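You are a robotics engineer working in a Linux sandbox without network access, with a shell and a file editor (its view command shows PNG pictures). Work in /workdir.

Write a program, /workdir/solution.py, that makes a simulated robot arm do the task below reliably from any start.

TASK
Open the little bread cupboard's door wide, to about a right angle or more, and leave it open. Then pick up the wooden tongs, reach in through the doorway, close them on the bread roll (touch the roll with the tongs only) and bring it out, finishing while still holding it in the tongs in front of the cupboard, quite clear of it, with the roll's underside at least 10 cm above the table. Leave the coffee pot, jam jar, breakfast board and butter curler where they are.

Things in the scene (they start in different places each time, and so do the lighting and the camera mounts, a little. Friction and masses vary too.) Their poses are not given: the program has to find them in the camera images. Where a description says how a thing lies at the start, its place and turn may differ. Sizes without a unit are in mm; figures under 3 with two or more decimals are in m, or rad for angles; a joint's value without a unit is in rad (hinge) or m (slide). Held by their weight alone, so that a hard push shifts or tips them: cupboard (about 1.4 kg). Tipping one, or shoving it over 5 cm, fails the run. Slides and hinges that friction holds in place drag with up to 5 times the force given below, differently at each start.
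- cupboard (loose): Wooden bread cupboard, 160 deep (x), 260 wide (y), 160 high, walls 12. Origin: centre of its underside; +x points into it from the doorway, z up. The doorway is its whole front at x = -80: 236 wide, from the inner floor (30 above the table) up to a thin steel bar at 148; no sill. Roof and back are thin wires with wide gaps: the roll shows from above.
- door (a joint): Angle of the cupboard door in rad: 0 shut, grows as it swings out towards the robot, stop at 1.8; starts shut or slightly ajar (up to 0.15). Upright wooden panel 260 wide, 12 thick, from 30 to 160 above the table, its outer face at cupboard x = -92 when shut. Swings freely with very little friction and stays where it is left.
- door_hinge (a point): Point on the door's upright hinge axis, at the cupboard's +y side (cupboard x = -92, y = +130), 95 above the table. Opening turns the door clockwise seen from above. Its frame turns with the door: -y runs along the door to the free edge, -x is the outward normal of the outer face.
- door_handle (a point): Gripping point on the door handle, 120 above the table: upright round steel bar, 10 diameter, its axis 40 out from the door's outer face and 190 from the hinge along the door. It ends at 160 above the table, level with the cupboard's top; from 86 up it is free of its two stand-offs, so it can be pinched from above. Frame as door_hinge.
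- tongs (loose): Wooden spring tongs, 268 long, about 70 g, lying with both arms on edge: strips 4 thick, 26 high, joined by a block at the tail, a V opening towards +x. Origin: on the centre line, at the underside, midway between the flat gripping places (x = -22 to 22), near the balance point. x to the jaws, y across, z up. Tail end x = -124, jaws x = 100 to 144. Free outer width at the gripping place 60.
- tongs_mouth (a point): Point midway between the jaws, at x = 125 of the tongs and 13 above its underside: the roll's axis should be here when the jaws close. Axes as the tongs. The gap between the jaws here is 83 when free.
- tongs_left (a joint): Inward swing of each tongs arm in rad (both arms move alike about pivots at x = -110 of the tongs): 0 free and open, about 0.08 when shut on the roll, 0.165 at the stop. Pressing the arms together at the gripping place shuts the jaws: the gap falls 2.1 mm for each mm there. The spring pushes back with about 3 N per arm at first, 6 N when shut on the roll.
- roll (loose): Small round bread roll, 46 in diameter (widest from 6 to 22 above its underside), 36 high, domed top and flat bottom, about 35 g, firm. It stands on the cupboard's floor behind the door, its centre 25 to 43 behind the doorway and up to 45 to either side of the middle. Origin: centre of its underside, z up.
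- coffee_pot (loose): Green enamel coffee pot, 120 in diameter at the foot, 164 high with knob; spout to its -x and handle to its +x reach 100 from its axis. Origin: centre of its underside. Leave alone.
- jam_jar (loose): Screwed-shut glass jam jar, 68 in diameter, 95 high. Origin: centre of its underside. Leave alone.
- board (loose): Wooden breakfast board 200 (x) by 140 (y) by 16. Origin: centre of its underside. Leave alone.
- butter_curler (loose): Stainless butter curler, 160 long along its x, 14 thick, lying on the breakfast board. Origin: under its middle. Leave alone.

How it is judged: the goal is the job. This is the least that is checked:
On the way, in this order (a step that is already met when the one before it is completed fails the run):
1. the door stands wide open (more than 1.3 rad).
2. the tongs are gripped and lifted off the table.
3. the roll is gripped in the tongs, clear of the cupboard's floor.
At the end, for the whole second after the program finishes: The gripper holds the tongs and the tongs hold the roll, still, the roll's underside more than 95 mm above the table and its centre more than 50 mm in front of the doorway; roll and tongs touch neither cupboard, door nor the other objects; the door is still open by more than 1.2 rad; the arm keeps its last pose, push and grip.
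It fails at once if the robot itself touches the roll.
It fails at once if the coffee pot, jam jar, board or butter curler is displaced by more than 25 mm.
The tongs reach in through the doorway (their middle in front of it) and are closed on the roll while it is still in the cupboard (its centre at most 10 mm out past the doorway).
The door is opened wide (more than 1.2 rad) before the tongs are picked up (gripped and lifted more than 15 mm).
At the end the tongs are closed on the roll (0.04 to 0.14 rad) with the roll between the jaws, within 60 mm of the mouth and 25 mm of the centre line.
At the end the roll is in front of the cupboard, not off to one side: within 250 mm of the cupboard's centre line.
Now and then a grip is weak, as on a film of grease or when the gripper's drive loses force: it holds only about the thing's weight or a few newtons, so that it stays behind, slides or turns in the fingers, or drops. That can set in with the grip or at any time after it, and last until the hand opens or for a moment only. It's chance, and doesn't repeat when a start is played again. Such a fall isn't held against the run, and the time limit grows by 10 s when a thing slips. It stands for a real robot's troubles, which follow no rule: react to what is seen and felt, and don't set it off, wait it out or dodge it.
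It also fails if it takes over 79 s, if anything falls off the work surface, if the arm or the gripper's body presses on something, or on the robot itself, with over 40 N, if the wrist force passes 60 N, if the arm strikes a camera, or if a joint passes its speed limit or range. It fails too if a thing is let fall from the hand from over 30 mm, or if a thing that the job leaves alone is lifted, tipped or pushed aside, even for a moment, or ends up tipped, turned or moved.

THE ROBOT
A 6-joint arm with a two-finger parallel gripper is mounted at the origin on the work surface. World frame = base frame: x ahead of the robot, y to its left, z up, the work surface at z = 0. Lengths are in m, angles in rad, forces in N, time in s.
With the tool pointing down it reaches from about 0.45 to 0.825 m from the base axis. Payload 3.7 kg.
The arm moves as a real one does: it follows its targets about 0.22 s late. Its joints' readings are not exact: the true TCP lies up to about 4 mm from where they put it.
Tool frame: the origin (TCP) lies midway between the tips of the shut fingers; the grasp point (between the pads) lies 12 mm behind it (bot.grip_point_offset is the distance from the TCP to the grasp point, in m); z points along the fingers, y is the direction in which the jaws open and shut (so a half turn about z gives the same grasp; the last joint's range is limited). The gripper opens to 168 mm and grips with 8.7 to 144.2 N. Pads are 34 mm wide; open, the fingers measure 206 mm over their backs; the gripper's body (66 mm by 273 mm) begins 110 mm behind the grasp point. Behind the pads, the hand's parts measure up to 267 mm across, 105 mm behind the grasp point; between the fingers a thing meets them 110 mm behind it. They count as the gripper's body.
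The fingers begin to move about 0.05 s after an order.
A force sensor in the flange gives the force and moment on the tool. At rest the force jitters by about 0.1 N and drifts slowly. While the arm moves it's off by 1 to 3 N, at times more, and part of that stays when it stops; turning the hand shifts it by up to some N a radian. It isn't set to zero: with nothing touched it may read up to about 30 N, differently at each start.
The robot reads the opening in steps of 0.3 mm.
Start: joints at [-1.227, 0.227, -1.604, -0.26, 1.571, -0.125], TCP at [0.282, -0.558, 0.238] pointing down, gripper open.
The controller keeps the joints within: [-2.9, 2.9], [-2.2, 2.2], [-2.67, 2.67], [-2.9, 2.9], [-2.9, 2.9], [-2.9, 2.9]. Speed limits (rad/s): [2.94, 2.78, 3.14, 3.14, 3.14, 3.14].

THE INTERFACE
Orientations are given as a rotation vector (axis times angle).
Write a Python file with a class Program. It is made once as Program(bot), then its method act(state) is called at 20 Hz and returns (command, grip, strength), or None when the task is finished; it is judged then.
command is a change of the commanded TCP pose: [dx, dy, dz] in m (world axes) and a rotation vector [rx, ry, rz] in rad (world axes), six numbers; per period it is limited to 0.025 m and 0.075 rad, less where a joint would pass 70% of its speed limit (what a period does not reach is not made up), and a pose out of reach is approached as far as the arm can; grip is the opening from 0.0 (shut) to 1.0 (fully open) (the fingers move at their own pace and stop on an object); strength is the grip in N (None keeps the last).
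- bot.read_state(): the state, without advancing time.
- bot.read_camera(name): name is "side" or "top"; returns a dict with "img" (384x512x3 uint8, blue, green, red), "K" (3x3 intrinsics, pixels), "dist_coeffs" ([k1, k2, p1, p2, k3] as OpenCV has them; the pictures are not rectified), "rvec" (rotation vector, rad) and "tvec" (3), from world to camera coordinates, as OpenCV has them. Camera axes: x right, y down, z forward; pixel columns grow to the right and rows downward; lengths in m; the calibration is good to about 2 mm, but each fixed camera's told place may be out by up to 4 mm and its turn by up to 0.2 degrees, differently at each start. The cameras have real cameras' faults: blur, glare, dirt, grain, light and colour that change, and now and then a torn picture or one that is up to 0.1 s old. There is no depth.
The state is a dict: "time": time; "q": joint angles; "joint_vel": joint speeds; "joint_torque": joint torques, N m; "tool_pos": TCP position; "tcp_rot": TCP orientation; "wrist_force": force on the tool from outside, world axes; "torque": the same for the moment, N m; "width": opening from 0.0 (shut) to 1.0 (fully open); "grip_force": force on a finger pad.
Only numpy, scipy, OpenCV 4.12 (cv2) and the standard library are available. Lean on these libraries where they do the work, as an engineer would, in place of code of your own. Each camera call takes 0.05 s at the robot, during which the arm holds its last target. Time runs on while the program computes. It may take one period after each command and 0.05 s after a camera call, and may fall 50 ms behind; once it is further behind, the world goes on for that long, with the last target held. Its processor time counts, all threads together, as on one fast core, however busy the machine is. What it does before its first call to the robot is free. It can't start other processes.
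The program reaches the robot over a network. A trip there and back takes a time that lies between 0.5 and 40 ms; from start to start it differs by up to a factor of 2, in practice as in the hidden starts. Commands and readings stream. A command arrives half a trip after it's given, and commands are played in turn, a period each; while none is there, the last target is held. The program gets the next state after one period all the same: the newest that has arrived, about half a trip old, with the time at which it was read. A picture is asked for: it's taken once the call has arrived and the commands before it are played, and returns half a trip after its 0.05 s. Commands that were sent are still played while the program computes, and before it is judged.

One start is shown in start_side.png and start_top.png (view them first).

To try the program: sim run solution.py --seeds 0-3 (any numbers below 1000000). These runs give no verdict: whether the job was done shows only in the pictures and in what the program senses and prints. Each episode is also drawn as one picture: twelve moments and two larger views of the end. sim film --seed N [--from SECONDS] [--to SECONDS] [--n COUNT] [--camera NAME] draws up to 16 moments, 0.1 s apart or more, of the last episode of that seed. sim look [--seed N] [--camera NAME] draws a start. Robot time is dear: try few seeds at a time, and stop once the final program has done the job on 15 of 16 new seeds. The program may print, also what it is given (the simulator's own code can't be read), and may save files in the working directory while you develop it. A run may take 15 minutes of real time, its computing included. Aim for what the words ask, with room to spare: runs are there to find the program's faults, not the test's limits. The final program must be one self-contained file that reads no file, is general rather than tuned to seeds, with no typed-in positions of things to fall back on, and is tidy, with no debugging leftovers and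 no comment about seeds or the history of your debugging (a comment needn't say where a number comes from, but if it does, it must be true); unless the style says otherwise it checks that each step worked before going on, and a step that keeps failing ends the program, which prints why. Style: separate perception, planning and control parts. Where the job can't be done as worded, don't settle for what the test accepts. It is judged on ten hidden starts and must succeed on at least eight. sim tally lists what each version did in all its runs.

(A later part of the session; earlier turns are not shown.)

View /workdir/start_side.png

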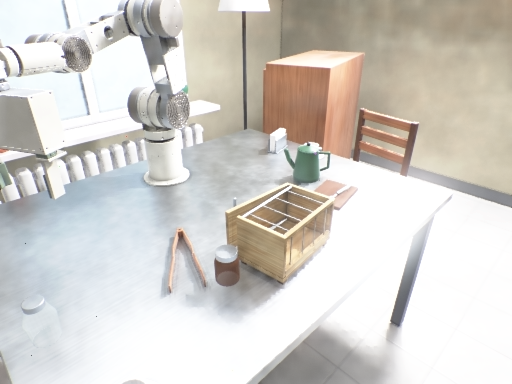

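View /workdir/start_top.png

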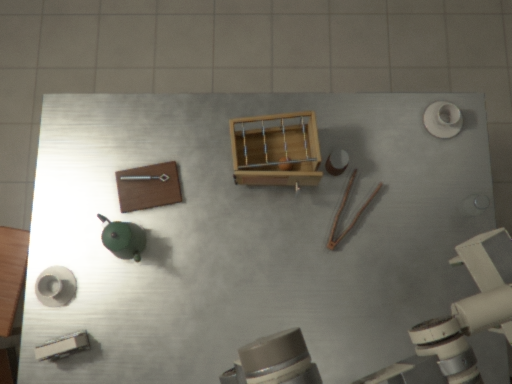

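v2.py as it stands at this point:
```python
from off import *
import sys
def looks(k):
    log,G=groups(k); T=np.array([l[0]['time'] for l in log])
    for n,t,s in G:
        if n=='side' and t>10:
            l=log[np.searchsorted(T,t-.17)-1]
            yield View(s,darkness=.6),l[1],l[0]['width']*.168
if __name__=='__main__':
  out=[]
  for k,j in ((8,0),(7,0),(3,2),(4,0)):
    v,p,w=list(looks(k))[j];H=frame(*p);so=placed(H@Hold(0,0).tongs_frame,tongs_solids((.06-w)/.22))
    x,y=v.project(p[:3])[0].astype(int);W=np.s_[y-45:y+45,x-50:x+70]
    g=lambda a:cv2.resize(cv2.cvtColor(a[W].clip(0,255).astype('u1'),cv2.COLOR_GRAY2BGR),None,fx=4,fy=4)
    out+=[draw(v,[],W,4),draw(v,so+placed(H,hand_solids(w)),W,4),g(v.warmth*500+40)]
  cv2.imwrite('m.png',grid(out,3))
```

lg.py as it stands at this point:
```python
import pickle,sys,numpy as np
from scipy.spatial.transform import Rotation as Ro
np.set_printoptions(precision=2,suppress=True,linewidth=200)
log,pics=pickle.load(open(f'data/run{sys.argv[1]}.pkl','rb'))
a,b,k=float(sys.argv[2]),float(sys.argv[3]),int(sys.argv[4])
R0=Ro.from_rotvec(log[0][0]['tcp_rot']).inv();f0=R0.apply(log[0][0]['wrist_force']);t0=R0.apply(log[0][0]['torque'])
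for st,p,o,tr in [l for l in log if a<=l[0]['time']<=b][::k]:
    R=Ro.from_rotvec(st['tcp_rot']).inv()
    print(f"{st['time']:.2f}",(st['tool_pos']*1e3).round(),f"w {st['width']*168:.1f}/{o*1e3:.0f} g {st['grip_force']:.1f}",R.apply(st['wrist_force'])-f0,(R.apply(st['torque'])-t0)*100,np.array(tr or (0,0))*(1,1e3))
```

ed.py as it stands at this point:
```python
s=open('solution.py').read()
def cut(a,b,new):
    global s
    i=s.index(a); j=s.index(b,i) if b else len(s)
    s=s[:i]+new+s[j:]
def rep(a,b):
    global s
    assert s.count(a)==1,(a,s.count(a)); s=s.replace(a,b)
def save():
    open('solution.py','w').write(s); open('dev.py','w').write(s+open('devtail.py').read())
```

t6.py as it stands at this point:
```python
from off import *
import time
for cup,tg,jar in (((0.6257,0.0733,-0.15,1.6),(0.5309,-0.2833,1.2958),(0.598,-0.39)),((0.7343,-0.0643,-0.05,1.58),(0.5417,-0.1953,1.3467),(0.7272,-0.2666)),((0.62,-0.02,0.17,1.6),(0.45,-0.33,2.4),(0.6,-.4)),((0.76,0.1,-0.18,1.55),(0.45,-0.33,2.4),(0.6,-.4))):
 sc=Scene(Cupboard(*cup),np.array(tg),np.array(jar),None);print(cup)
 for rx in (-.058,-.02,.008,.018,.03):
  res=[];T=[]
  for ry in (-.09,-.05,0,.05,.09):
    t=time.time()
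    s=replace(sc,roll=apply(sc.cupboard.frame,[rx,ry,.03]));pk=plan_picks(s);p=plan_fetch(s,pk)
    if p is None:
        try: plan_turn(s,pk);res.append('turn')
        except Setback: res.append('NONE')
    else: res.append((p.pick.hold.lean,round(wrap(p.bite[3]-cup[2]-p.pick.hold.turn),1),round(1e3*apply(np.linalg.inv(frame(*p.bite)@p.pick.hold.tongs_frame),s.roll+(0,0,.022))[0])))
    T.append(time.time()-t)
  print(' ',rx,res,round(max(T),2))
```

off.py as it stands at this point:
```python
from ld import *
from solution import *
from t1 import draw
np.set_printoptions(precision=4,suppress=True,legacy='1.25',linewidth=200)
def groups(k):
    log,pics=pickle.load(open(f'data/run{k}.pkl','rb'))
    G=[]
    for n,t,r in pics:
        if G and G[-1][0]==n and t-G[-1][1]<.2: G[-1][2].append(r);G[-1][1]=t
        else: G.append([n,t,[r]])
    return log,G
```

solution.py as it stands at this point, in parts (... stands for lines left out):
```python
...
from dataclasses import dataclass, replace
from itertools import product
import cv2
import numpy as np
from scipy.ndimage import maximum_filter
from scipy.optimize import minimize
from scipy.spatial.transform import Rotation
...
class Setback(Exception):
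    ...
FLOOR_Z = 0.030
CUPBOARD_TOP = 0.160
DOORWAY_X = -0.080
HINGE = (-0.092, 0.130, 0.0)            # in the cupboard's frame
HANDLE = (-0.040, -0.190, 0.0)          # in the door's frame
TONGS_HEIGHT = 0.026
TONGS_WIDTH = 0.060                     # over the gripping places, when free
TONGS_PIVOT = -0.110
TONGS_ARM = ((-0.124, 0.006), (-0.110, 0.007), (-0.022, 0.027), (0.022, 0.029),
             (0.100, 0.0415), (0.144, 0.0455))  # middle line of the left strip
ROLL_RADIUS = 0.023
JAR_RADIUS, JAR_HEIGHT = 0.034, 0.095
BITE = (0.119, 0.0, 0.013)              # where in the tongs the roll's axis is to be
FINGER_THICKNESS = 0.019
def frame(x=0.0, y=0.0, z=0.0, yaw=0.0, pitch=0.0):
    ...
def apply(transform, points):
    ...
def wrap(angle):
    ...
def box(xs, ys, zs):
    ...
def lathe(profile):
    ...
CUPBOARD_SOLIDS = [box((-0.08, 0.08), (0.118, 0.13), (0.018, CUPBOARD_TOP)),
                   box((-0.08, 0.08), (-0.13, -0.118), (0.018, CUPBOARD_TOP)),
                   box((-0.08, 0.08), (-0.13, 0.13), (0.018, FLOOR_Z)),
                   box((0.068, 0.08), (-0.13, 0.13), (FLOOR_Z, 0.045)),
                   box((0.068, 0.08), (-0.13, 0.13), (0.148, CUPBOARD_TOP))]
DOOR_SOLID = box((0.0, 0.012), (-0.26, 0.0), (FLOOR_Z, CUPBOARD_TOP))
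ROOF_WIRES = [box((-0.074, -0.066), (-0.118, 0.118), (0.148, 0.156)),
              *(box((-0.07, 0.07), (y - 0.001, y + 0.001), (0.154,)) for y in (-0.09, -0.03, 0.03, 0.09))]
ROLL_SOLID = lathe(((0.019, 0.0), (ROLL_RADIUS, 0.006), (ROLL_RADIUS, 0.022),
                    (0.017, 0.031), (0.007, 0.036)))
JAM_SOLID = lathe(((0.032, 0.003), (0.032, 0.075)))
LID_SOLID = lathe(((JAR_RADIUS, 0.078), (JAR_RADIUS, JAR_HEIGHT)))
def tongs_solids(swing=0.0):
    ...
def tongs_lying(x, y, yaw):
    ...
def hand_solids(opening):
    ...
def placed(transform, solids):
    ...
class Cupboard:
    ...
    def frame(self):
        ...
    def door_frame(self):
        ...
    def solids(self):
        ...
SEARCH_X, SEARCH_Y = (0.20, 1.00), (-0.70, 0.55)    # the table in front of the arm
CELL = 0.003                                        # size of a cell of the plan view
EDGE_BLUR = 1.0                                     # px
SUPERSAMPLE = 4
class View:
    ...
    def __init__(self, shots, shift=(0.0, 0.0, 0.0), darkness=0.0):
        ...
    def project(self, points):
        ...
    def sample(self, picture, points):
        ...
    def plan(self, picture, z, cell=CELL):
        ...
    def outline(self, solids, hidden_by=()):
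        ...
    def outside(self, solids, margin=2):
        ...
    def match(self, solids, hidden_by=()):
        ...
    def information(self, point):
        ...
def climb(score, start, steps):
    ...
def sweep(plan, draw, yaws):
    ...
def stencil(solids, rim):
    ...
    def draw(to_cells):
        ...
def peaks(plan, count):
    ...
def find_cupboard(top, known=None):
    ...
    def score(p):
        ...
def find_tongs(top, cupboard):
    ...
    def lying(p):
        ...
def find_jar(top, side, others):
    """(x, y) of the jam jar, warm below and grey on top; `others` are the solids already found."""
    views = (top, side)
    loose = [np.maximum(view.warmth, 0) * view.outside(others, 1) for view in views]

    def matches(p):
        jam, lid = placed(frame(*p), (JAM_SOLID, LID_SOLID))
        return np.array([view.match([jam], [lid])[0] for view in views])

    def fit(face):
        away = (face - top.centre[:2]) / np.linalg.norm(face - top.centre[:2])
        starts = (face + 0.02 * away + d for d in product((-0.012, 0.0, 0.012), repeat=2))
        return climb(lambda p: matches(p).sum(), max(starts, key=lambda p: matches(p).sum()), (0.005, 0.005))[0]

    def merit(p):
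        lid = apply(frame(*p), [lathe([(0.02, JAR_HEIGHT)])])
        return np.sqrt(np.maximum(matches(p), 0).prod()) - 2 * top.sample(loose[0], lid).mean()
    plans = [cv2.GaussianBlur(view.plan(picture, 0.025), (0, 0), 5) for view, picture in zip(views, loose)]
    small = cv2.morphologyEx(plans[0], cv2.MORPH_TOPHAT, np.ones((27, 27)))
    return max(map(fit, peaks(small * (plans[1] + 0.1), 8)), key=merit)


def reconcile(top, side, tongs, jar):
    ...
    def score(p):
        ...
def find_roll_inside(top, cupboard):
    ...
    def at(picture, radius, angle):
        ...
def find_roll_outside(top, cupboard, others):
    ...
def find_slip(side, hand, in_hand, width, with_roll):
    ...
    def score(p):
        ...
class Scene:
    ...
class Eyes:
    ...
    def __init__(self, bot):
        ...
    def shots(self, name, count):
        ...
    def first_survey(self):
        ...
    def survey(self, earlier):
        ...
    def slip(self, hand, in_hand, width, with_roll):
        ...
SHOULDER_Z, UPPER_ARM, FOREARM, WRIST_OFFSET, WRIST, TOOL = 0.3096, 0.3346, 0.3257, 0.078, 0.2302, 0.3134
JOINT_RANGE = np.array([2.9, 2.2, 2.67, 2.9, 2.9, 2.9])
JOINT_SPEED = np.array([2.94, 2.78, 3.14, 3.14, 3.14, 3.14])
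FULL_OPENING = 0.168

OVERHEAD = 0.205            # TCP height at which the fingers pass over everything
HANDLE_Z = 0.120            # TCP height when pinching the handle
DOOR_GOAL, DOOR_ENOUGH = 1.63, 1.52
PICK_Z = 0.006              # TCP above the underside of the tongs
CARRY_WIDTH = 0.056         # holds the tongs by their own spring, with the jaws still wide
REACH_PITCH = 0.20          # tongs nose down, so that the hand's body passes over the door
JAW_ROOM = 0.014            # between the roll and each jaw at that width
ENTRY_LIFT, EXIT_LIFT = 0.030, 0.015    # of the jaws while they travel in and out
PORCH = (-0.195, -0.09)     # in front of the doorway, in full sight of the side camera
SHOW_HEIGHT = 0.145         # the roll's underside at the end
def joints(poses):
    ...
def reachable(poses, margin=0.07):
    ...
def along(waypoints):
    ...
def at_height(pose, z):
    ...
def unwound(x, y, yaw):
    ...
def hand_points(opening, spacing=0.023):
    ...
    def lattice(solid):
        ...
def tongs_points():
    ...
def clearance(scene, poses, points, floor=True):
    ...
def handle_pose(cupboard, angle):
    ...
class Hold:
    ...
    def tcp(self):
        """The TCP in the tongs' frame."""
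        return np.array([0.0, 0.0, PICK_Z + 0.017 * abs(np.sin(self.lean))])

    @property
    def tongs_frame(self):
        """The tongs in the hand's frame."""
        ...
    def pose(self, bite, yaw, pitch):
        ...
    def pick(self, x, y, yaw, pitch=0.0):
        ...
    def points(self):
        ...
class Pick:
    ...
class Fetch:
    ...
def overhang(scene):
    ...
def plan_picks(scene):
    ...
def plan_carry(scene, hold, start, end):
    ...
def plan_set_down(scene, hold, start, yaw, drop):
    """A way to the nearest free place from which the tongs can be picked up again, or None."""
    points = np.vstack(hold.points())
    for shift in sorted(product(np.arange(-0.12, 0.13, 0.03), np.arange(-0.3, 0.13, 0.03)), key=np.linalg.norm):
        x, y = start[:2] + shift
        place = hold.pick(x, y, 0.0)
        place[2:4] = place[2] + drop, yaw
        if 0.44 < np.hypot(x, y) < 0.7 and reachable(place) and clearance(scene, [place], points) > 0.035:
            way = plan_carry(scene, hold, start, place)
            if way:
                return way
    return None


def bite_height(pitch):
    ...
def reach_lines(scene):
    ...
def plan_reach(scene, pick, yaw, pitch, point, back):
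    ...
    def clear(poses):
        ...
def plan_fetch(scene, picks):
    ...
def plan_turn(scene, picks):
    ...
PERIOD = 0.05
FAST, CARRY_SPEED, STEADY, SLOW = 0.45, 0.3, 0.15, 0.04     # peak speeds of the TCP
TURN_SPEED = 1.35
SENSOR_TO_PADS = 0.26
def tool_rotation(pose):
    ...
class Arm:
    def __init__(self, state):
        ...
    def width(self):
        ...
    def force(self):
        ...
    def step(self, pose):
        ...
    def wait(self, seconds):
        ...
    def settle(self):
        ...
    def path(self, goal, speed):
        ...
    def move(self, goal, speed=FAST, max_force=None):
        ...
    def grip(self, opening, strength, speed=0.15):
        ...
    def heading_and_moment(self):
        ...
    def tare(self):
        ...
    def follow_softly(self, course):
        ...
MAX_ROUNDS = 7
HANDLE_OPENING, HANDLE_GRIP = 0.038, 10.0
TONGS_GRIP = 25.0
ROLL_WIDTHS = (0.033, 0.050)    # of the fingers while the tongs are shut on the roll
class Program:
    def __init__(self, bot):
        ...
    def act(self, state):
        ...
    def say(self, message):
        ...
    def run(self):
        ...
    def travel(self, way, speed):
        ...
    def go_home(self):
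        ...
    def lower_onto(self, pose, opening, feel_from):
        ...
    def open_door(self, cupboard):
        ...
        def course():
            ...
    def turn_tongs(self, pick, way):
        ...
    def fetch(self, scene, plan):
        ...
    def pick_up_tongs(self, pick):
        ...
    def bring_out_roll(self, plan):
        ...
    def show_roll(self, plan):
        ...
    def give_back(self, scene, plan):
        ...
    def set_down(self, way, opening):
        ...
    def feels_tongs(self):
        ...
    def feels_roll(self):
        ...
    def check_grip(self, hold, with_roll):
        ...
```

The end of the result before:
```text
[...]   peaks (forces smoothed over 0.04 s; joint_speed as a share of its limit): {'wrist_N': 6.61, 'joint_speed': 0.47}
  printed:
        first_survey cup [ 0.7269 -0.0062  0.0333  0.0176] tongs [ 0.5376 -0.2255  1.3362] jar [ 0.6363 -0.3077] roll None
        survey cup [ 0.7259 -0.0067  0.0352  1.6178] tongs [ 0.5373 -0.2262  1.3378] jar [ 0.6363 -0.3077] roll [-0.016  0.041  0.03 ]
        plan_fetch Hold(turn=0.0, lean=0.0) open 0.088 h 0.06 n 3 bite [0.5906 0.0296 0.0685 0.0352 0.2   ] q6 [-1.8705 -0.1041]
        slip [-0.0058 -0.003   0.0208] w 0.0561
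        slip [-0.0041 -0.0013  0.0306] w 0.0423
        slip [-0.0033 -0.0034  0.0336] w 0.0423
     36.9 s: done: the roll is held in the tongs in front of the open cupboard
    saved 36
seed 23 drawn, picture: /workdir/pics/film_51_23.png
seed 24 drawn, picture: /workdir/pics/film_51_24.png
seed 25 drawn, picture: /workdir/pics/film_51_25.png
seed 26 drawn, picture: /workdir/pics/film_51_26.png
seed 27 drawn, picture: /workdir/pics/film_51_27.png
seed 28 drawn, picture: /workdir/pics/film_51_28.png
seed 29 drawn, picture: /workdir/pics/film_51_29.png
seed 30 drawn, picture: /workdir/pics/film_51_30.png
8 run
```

```bash
cd /workdir; python3 - <<'E'
from v2 import *
out=[]
for v,p,w in list(looks(32))[:3]:
    H=frame(*p);so=placed(H@Hold(0,-.3).tongs_frame,tongs_solids((.06-w)/.22))
    x,y=v.project(p[:3])[0].astype(int);W=np.s_[y-45:y+55,x-40:x+70]
    out+=[draw(v,so+placed(H,hand_solids(w)[1:]),W,5)]
cv2.imwrite('m.png',grid(out,3))
E
sim film --seed 26 --from 21.5 --to 26.5 --n 12; python3 lg.py 32 21 26.5 4
```

View /workdir/m.png

```text
picture: /workdir/pics/part_1_26.png
21.00 [ 492. -280.   33.] w 87.9/88 g 0.0 [-9.69  9.72 -1.55] [-11.42 -93.3  -15.6 ] [0.08 1.66]
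21.20 [ 492. -280.   26.] w 87.9/88 g 0.0 [-9.37  9.44 -1.06] [-11.12 -92.25 -15.98] [0.08 1.66]
21.40 [ 492. -280.   18.] w 87.9/88 g 0.0 [-9.32  9.47 -1.06] [-12.61 -94.01 -17.62] [0.08 1.66]
21.60 [ 492. -279.   12.] w 87.9/88 g 0.0 [-10.06   9.91  -0.61] [ -9.6  -93.83 -18.69] [0.08 1.66]
21.80 [ 492. -280.   12.] w 84.4/78 g 0.0 [-9.8   9.52 -0.8 ] [ -9.42 -92.16 -15.96] [0.08 1.66]
22.00 [ 492. -280.   12.] w 74.7/68 g 0.0 [-9.7   9.88 -0.71] [-10.35 -91.76 -15.59] [0.08 1.66]
22.20 [ 492. -280.   12.] w 64.7/58 g 0.1 [-9.94 10.11 -1.08] [-14.62 -90.74 -16.79] [0.08 1.66]
22.40 [ 492. -280.   12.] w 56.4/56 g 3.4 [-9.47 10.28 -2.33] [-22.63 -76.25 -15.16] [0.08 1.66]
22.60 [ 492. -280.   12.] w 56.1/56 g 3.4 [-9.36 10.05 -2.14] [-21.34 -80.92 -14.08] [0.08 1.66]
22.80 [ 492. -280.   12.] w 56.1/56 g 3.4 [-10.2   10.24  -2.63] [-25.35 -94.45 -17.  ] [0.08 1.66]
23.00 [ 491. -278.   16.] w 56.1/56 g 3.3 [-10.18  10.12   0.9 ] [ -8.21 -96.78 -17.52] [0.08 1.66]
23.20 [ 492. -280.   30.] w 56.1/56 g 3.3 [-9.17  9.79 -0.3 ] [-11.55 -92.58 -15.43] [0.08 1.66]
23.40 [ 492. -280.   35.] w 56.1/56 g 3.3 [-10.08   9.68  -0.02] [ -9.67 -94.65 -14.87] [0.08 1.66]
23.60 [ 492. -279.   35.] w 56.1/56 g 3.3 [-9.86  9.91  0.05] [ -9.75 -97.53 -18.16] [0.08 1.66]
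23.80 [ 491. -279.   36.] w 56.1/56 g 3.3 [-10.23   9.69   0.68] [-10.03 -99.26 -15.51] [0.08 1.66]
24.00 [ 492. -280.   48.] w 56.1/56 g 3.3 [-9.85  8.91  0.25] [ -9.18 -94.65 -14.62] [0.08 1.66]
24.20 [ 493. -281.   60.] w 56.1/56 g 3.3 [-10.12  10.01  -0.49] [-10.06 -95.59 -15.46] [0.08 1.66]
24.40 [ 489. -276.   61.] w 56.1/56 g 3.3 [-11.21  11.29  -0.4 ] [ -22.33 -108.98  -19.06] [0.08 1.66]
24.60 [ 477. -261.   69.] w 56.1/56 g 3.3 [-8.84 10.99  0.6 ] [-15.58 -82.91 -22.06] [0.08 1.66]
24.80 [ 460. -239.   83.] w 56.1/56 g 3.3 [-7.36  9.92  1.87] [ -9.11 -47.04 -26.81] [0.08 1.66]
25.00 [ 442. -215.   97.] w 56.1/56 g 3.3 [-4.27 11.14  0.86] [ -9.8  -19.38 -29.37] [0.08 1.66]
25.20 [ 424. -190.  110.] w 56.1/56 g 3.3 [-3.    8.89  1.51] [ -7.13   7.73 -30.93] [0.08 1.66]
25.40 [ 405. -166.  123.] w 56.1/56 g 3.3 [-0.38  8.09  0.86] [ -3.03  33.51 -30.88] [0.08 1.66]
25.60 [ 392. -149.  134.] w 56.1/56 g 3.3 [ 0.26  7.58 -0.34] [ -0.54  48.44 -29.39] [0.08 1.66]
25.80 [ 386. -143.  137.] w 56.1/56 g 3.3 [0.73 7.64 0.04] [ -6.83  54.4  -29.7 ] [0.08 1.66]
26.00 [ 385. -142.  137.] w 56.1/56 g 3.3 [0.76 7.47 0.09] [ -9.11  57.36 -28.61] [0.08 1.66]
26.43 [ 385. -142.  137.] w 56.1/56 g 3.2 [ 0.64  7.46 -0.44] [-10.32  56.76 -28.5 ] [0.08 1.66]
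```

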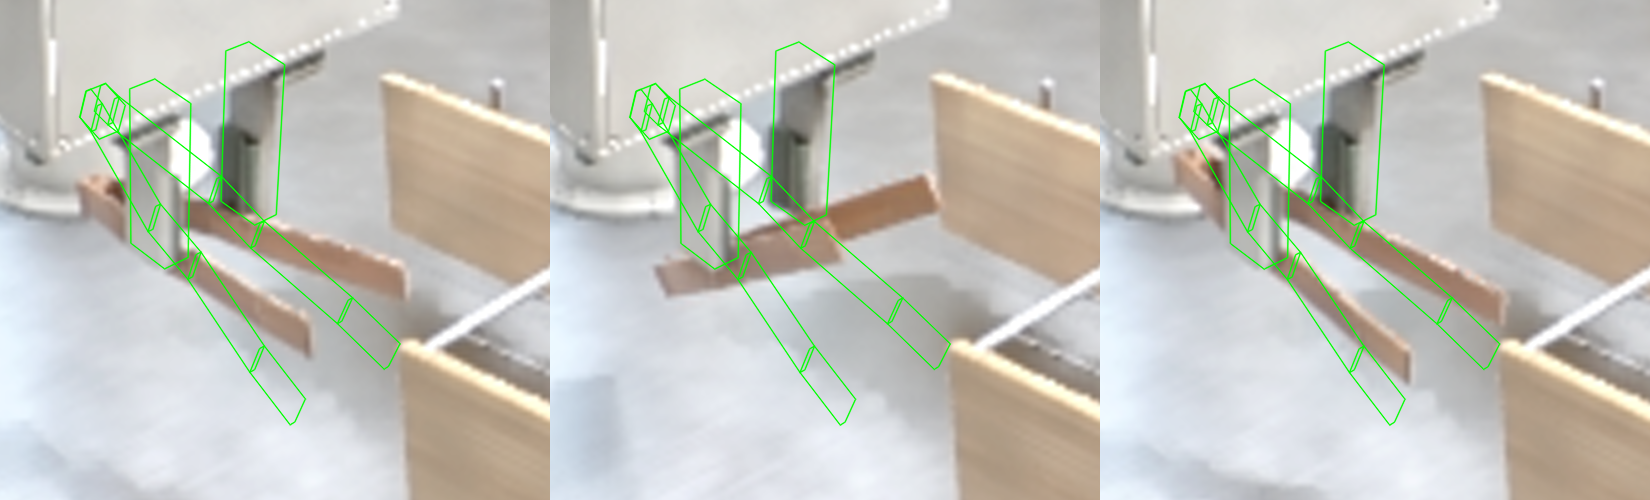

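```bash
cd /workdir; python3 - <<'E'
from ed import *
rep('''        """The TCP in the tongs' frame."""
        return np.array([0.0, 0.0, PICK_Z + 0.017 * abs(np.sin(self.lean))])''','''        """The TCP in the tongs' frame.

        The open tongs bear on the pads' front edges, so the pads sit back to bring those edges
        near the balance point; the more so when leaning back lifts and shortens that contact.
        """
        return np.array([-0.005 + 0.028 * min(self.lean, 0.0), 0.0, PICK_Z + 0.017 * abs(np.sin(self.lean))])''')
rep('PICK_Z = 0.006 ','PICK_Z = 0.005 ')
rep('''        place = hold.pick(x, y, 0.0)
        place[2:4] = place[2] + drop, yaw
''','''        place = np.array([x, y, hold.tcp[2] + drop, yaw, hold.lean * np.cos(hold.turn)])
''')
save()
E
python3 t6.py; sim run dev.py --seeds 26;  sim run dev.py --seeds 31-34
```

```text
(0.6257, 0.0733, -0.15, 1.6)
  -0.058 [(0.0, 0.0, 119), (0.0, 0.0, 119), (0.0, 0.0, 119), (0.0, 0.0, 119), (0.0, 0.1, 121)] 0.08
  -0.02 [(0.0, 0.0, 119), (0.0, 0.0, 119), (0.0, 0.0, 119), (0.0, 0.0, 119), (0.0, 0.1, 121)] 0.08
  0.008 [(-0.15, 0.0, 119), (-0.15, 0.0, 119), (-0.15, 0.0, 119), (-0.15, 0.0, 119), (-0.15, 0.1, 121)] 0.09
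  0.018 [(-0.3, 0.0, 119), (-0.15, 0.0, 119), (-0.15, 0.0, 119), (-0.15, 0.0, 119), (-0.3, 0.1, 121)] 0.12
  0.03 [(-0.3, 0.0, 127), (-0.3, 0.0, 119), (-0.3, 0.0, 119), (-0.3, 0.0, 119), (-0.3, 0.1, 129)] 0.18
(0.7343, -0.0643, -0.05, 1.58)
  -0.058 [(-0.15, 0.0, 119), (-0.15, 0.0, 119), (-0.15, 0.0, 119), (-0.15, 0.0, 119), (-0.15, 0.1, 121)] 0.06
  -0.02 [(-0.15, 0.0, 119), (-0.15, 0.0, 119), (-0.15, 0.0, 119), (-0.15, 0.0, 119), (-0.15, 0.1, 121)] 0.06
  0.008 [(-0.15, 0.0, 119), (-0.15, 0.0, 119), (-0.15, 0.0, 119), (-0.15, 0.0, 119), (-0.15, 0.1, 121)] 0.06
  0.018 [(-0.3, 0.0, 119), (-0.15, 0.0, 119), (-0.15, 0.0, 119), (-0.15, 0.0, 119), (-0.3, 0.1, 121)] 0.07
  0.03 [(-0.3, 0.0, 127), (-0.3, 0.0, 119), (-0.3, 0.0, 119), (-0.3, 0.0, 119), (-0.3, 0.1, 129)] 0.12
(0.62, -0.02, 0.17, 1.6)
  -0.058 [(0.0, 0.0, 119), (0.0, 0.0, 119), (0.0, 0.0, 119), (0.0, 0.1, 119), (0.0, 0.1, 121)] 0.06
  -0.02 [(0.0, 0.0, 119), (0.0, 0.0, 119), (0.0, 0.0, 119), (0.0, 0.1, 119), (0.0, 0.1, 121)] 0.06
  0.008 [(-0.15, 0.0, 119), (-0.15, 0.0, 119), (-0.15, 0.0, 119), (-0.15, 0.1, 119), (-0.15, 0.1, 121)] 0.07
  0.018 [(-0.3, 0.0, 119), (-0.15, 0.0, 119), (-0.15, 0.0, 119), (-0.3, 0.0, 119), (-0.3, 0.1, 121)] 0.1
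  0.03 [(-0.3, 0.0, 127), (-0.3, 0.0, 119), (-0.3, 0.0, 119), (-0.3, 0.0, 119), (-0.3, 0.1, 129)] 0.14
(0.76, 0.1, -0.18, 1.55)
  -0.058 [(0.0, -0.2, 123), (0.0, -0.2, 119), (0.0, -0.2, 119), 'turn', 'turn'] 0.2
  -0.02 [(0.0, -0.2, 123), (0.0, -0.2, 119), (0.0, -0.2, 119), 'turn', 'turn'] 0.19
  0.008 [(-0.15, -0.2, 123), (-0.15, -0.2, 119), (-0.15, -0.2, 119), 'turn', 'turn'] 0.21
  0.018 [(-0.3, -0.2, 123), (-0.3, -0.2, 119), (-0.3, -0.2, 119), 'turn', 'turn'] 0.25
  0.03 [(-0.3, -0.2, 137), (-0.3, -0.2, 133), 'turn', 'turn', 'turn'] 0.29
seed 26: ran (38.64 s, 1.47 s of it while the program computed)
  peaks (forces smoothed over 0.04 s; joint_speed as a share of its limit): {'wrist_N': 6.25, 'joint_speed': 0.49}
  printed:
        first_survey cup [ 0.6783 -0.0301  0.0782  0.0903] tongs [ 0.4921 -0.2798  1.5157] jar [ 0.6428 -0.3837] roll None
        survey cup [ 0.678  -0.03    0.069   1.6074] tongs [ 0.4919 -0.2791  1.5162] jar [ 0.6428 -0.3837] roll [0.017 0.048 0.03 ]
        plan_fetch Hold(turn=0.0, lean=-0.15) open 0.088 h 0.06 n 3 bite [0.5652 0.0103 0.0718 0.069  0.05  ] q6 [-2.2544 -0.1839]
        slip [-0.0089 -0.0076 -0.0007] w 0.0561
        slip [-0.0042 -0.0051  0.0215] w 0.0426
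        slip [-0.0044 -0.0083  0.0272] w 0.0426
     37.3 s: done: the roll is held in the tongs in front of the open cupboard
    saved 37
seed 26 drawn, picture: /workdir/pics/film_52_26.png
1 run
seed 31: ran (37.27 s, 1.54 s of it while the program computed)
  peaks (forces smoothed over 0.04 s; joint_speed as a share of its limit): {'wrist_N': 6.53, 'joint_speed': 0.52}
  printed:
        first_survey cup [ 0.7408 -0.03   -0.0109  0.0981] tongs [ 0.5358 -0.3175  1.3097] jar [ 0.6239 -0.3638] roll None
        survey cup [ 0.74   -0.0304 -0.0041  1.6468] tongs [ 0.5357 -0.3175  1.3103] jar [ 0.6239 -0.3638] roll [-0.037 -0.025  0.03 ]
        plan_fetch Hold(turn=0.0, lean=-0.15) open 0.076 h 0.125 n 3 bite [ 0.5762 -0.0548  0.0718 -0.0041  0.05  ] q6 [-2.0565 -0.2196]
        slip [-0.0021 -0.0046  0.0219] w 0.0561
        slip [ 0.0011 -0.0044  0.0261] w 0.0429
        slip [ 0.0001 -0.0073  0.0273] w 0.0429
     36.0 s: done: the roll is held in the tongs in front of the open cupboard
    saved 39
seed 32: ran (40.42 s, 1.48 s of it while the program computed)
  peaks (forces smoothed over 0.04 s; joint_speed as a share of its limit): {'wrist_N': 5.78, 'joint_speed': 0.53}
  printed:
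        first_survey cup [ 0.6456 -0.0534 -0.0642  0.0118] tongs [ 0.5185 -0.2804 -2.9797] jar [ 0.5736 -0.4153] roll None
        survey cup [ 0.6457 -0.0522 -0.0736  1.62  ] tongs [ 0.5185 -0.2803 -2.9797] jar [ 0.5736 -0.4153] roll [-0.025  0.052  0.03 ]
        plan_fetch Hold(turn=0.0, lean=0.0) open 0.088 h 0.125 n 4 bite [ 0.5018  0.0105  0.0685 -0.0736  0.2   ] q6 [ 2.3574 -0.0535]
        slip [-0.0047  0.0044  0.0338] w 0.0561
        slip [-0.      0.0055  0.044 ] w 0.0420
        slip [-0.0057  0.0016  0.0314] w 0.0420
     39.1 s: done: the roll is held in the tongs in front of the open cupboard
    saved 41
seed 33: ran (39.19 s, 1.57 s of it while the program computed)
  peaks (forces smoothed over 0.04 s; joint_speed as a share of its limit): {'wrist_N': 6.53, 'joint_speed': 0.52}
  printed:
        first_survey cup [ 0.6364 -0.0315 -0.0876  0.0297] tongs [ 0.4285 -0.3081  1.1277] jar [ 0.6875 -0.2657] roll None
        survey cup [ 0.6361 -0.0312 -0.0843  1.6352] tongs [ 0.4285 -0.308   1.1274] jar [ 0.6875 -0.2657] roll [0.021 0.    0.03 ]
        plan_fetch Hold(turn=0.0, lean=-0.3) open 0.088 h 0.06 n 4 bite [ 0.5271 -0.0219  0.0751 -0.0843 -0.1   ] q6 [-2.0995 -0.1119]
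        slip [-0.004  -0.0076  0.0082] w 0.0561
        slip [ 0.0018 -0.0055  0.0136] w 0.0426
        slip [-0.0017 -0.0082  0.0144] w 0.0426
     37.9 s: done: the roll is held in the tongs in front of the open cupboard
    saved 40
seed 34: ran (37.12 s, 1.48 s of it while the program computed)
  peaks (forces smoothed over 0.04 s; joint_speed as a share of its limit): {'wrist_N': 6.43, 'joint_speed': 0.51}
  printed:
        first_survey cup [0.6387 0.0601 0.0603 0.0847] tongs [ 0.3955 -0.3108  0.4482] jar [0.4888 0.4608] roll None
        survey cup [0.6383 0.0598 0.0617 1.6254] tongs [ 0.3955 -0.3108  0.447 ] jar [0.4888 0.4608] roll [ 0.013 -0.045  0.03 ]
        plan_fetch Hold(turn=0.0, lean=-0.15) open 0.088 h 0.06 n 3 bite [0.5275 0.0079 0.0718 0.0617 0.05  ] q6 [-1.3786 -0.1893]
        slip [-0.0036 -0.0023  0.0046] w 0.0561
        slip [0.   0.   0.03] w 0.0426
        slip [-0.0015 -0.0018  0.0216] w 0.0426
     35.8 s: done: the roll is held in the tongs in front of the open cupboard
    saved 38
seed 31 drawn, picture: /workdir/pics/film_56_31.png
seed 32 drawn, picture: /workdir/pics/film_56_32.png
seed 33 drawn, picture: /workdir/pics/film_56_33.png
seed 34 drawn, picture: /workdir/pics/film_56_34.png
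4 run
```

```bash
cd /workdir; cat > t7.py <<'E'
from off import *
import sys
def setup(k):
    log,G=groups(k);top,side=View(G[0][2]),View(G[1][2]);c=find_cupboard(top);t=find_tongs(top,c)
    return top,side,c.solids()+placed(tongs_lying(*t),tongs_solids())
if __name__=='__main__':
    top,side,others=setup(38);views=(top,side)
    loose = [np.maximum(view.warmth, 0) * view.outside(others, 1) for view in views]
    plans = [cv2.GaussianBlur(view.plan(picture, 0.025), (0, 0), 5) for view, picture in zip(views, loose)]
    small = cv2.morphologyEx(plans[0], cv2.MORPH_TOPHAT, np.ones((27, 27)))
    print(peaks(small*(plans[1]+.1),8))
    g=lambda a:cv2.cvtColor((a*400+30).clip(0,255).astype('u1'),cv2.COLOR_GRAY2BGR)
    cv2.imwrite('m.png',grid([top.image.astype('u1'),side.image.astype('u1'),g(top.warmth),g(side.warmth)],2))
E
python3 t7.py
```

View /workdir/m.png

View /workdir/pics/film_56_31.png

```text
[[ 0.674 -0.373]
 [ 0.593  0.323]
 [ 0.494  0.398]
 [ 0.644  0.389]
 [ 0.605  0.392]
 [ 0.485  0.446]
 [ 0.446  0.338]
 [ 0.2   -0.595]]
```

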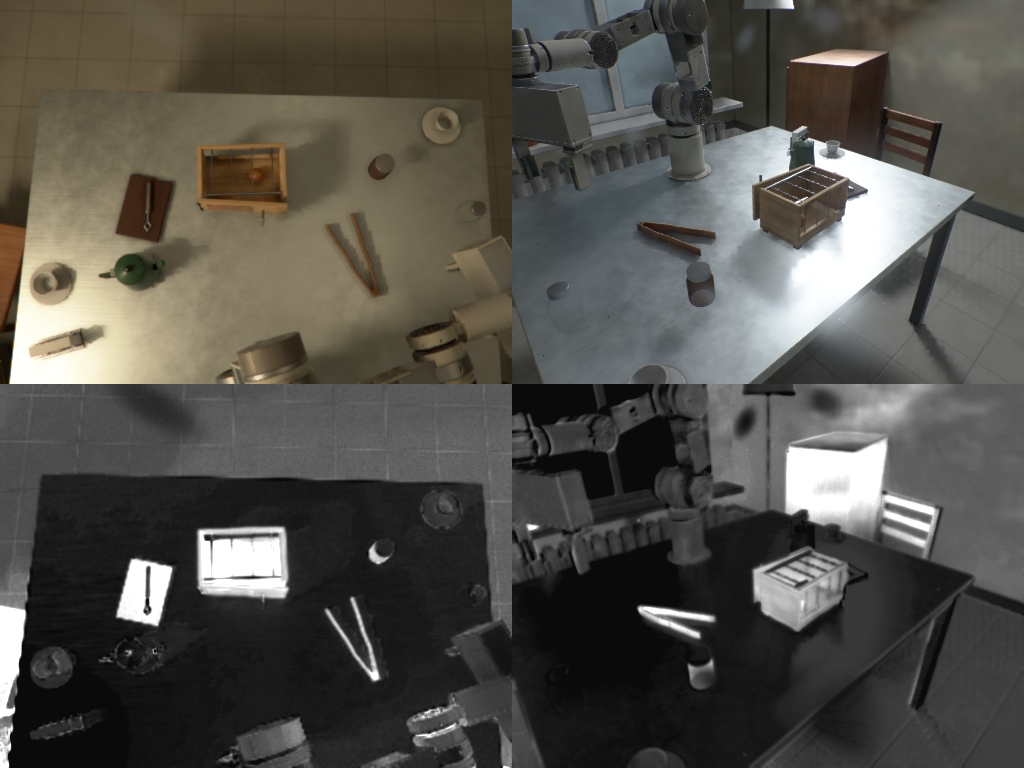

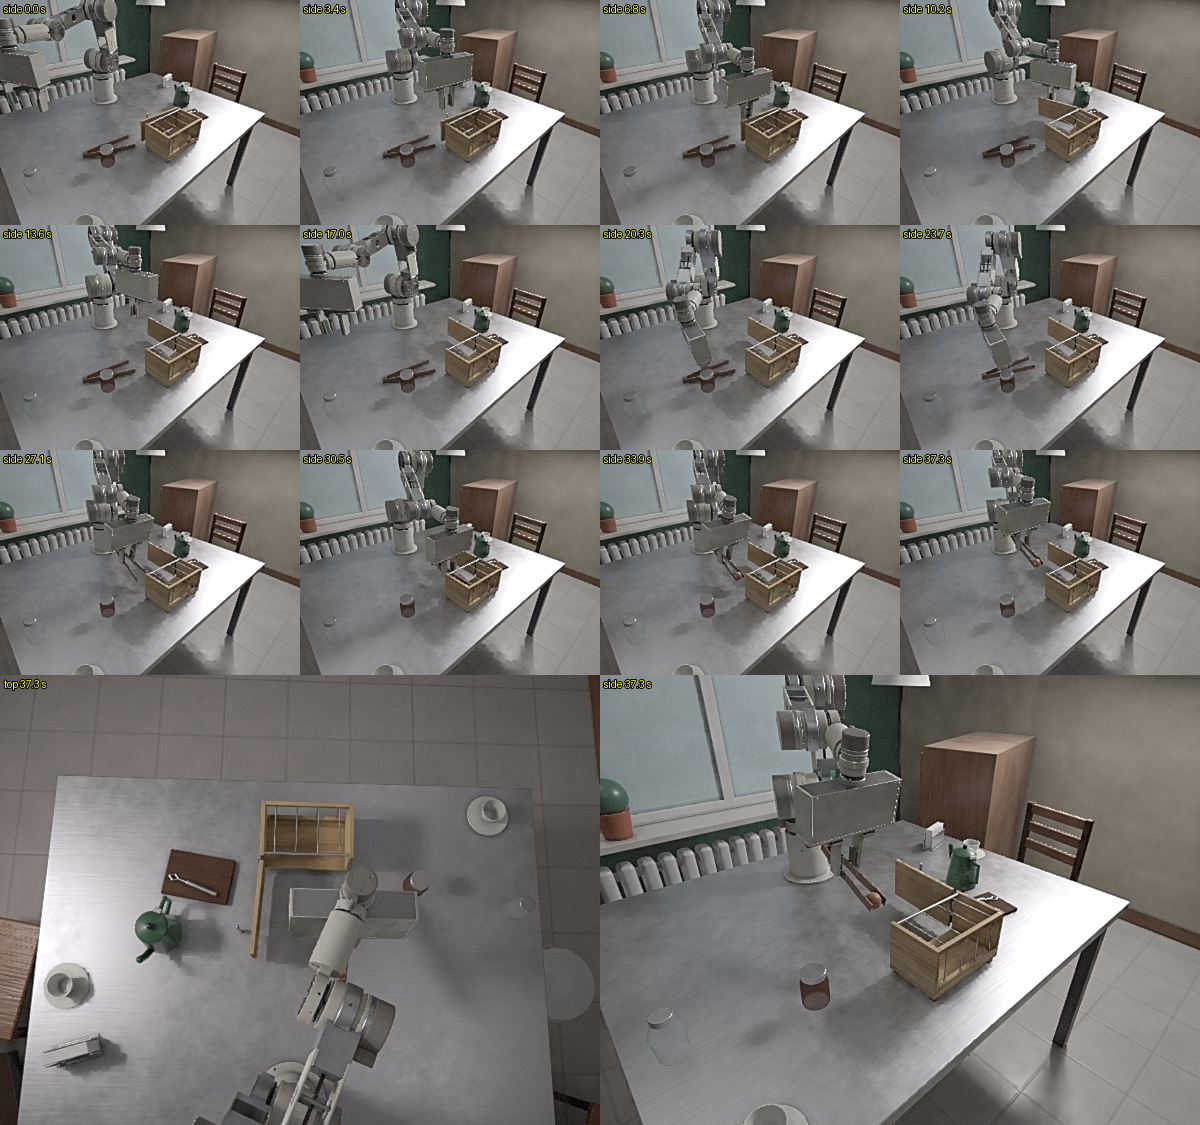

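```bash
cd /workdir; python3 - <<'E'
from ed import *
rep('''        lid = apply(frame(*p), [lathe([(0.02, JAR_HEIGHT)])])
        return np.sqrt(np.maximum(matches(p), 0).prod()) - 2 * top.sample(loose[0], lid).mean()''','''        around = apply(frame(*p), [lathe([(0.06, 0.03), (0.075, 0.03)])])
        return np.sqrt(np.maximum(matches(p), 0).prod()) - 3 * np.percentile(top.sample(loose[0], around), 90)''')
rep('warm below and grey on top;','warm below a grey lid and on its own;')
save()
E
python3 - <<'E'
import solution as S
from t7 import *
src=open('solution.py').read().replace("return max(map(fit, peaks(small * (plans[1] + 0.1), 8)), key=merit)","return sorted([(round(float(merit(p)),2),*p.round(3)) for p in map(fit, peaks(small * (plans[1] + 0.1), 8))])[::-1]")
import types,sys;m=types.ModuleType('mm');sys.modules['mm']=m;exec(src,m.__dict__)
for k in [0,1,2,3,4,5,7,8,9,10,11,12]+list(range(15,25))+list(range(28,42)):
    r=m.find_jar(*setup(k));o=[x for x in r if np.hypot(x[1]-r[0][1],x[2]-r[0][2])>.03];print(k,r[0],o[0])
E
```

```text
0 (1.11, 0.656, -0.283) (-0.16, 0.786, -0.16)
1 (1.83, 0.715, -0.207) (-0.05, 0.694, -0.034)
2 (1.02, 0.649, -0.282) (-0.13, 0.589, 0.347)
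3 (1.19, 0.658, -0.274) (-0.07, 0.634, -0.052)
4 (0.54, 0.572, -0.396) (-0.1, 0.87, -0.075)
5 (1.75, 0.712, -0.286) (-0.5, 0.466, 0.372)
7 (1.12, 0.677, -0.236) (-0.31, 0.883, -0.626)
8 (0.81, 0.564, -0.4) (-0.28, 0.872, -0.626)
9 (0.99, 0.583, -0.391) (-0.01, 0.521, -0.237)
10 (0.95, 0.601, -0.392) (0.01, 0.586, 0.154)
11 (1.3, 0.669, -0.274) (-0.31, 0.387, -0.633)
12 (0.22, 0.594, -0.252) (-0.0, 0.292, 0.478)
15 (0.85, 0.616, -0.388) (0.06, 0.435, 0.52)
16 (0.69, 0.621, -0.272) (-0.17, 0.642, -0.109)
17 (1.04, 0.64, -0.198) (-0.08, 0.604, 0.048)
18 (1.13, 0.599, -0.2) (0.09, 0.336, 0.483)
19 (0.83, 0.689, -0.267) (-0.41, 0.279, -0.707)
20 (1.21, 0.727, -0.267) (-0.09, 0.569, -0.153)
21 (1.02, 0.712, -0.215) (0.03, 0.598, -0.07)
22 (0.86, 0.598, -0.39) (0.02, 0.618, -0.059)
23 (1.54, 0.63, -0.361) (-0.2, 0.394, -0.643)
24 (1.2, 0.631, -0.413) (0.06, 0.696, 0.013)
28 (0.57, 0.683, -0.245) (-0.31, 0.405, -0.65)
29 (0.92, 0.675, -0.33) (-0.12, 0.526, -0.228)
30 (1.21, 0.589, -0.249) (-0.09, 0.419, 0.358)
31 (0.94, 0.61, -0.24) (-0.11, 0.867, -0.613)
32 (1.19, 0.643, -0.384) (-0.2, 0.588, -0.081)
33 (1.01, 0.631, -0.281) (-0.23, 0.872, -0.618)
34 (1.34, 0.686, -0.199) (-0.17, 0.876, -0.615)
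35 (1.21, 0.646, -0.295) (-0.21, 0.352, 0.477)
36 (1.46, 0.636, -0.308) (-0.03, 0.836, -0.126)
37 (1.19, 0.643, -0.384) (-0.2, 0.588, -0.081)
38 (-0.01, 0.692, -0.387) (-0.86, 0.22, -0.623)
39 (0.46, 0.624, -0.364) (-0.23, 0.409, -0.633)
40 (0.76, 0.687, -0.266) (-0.25, 0.395, -0.635)
41 (1.17, 0.574, -0.415) (-0.12, 0.41, -0.655)
```

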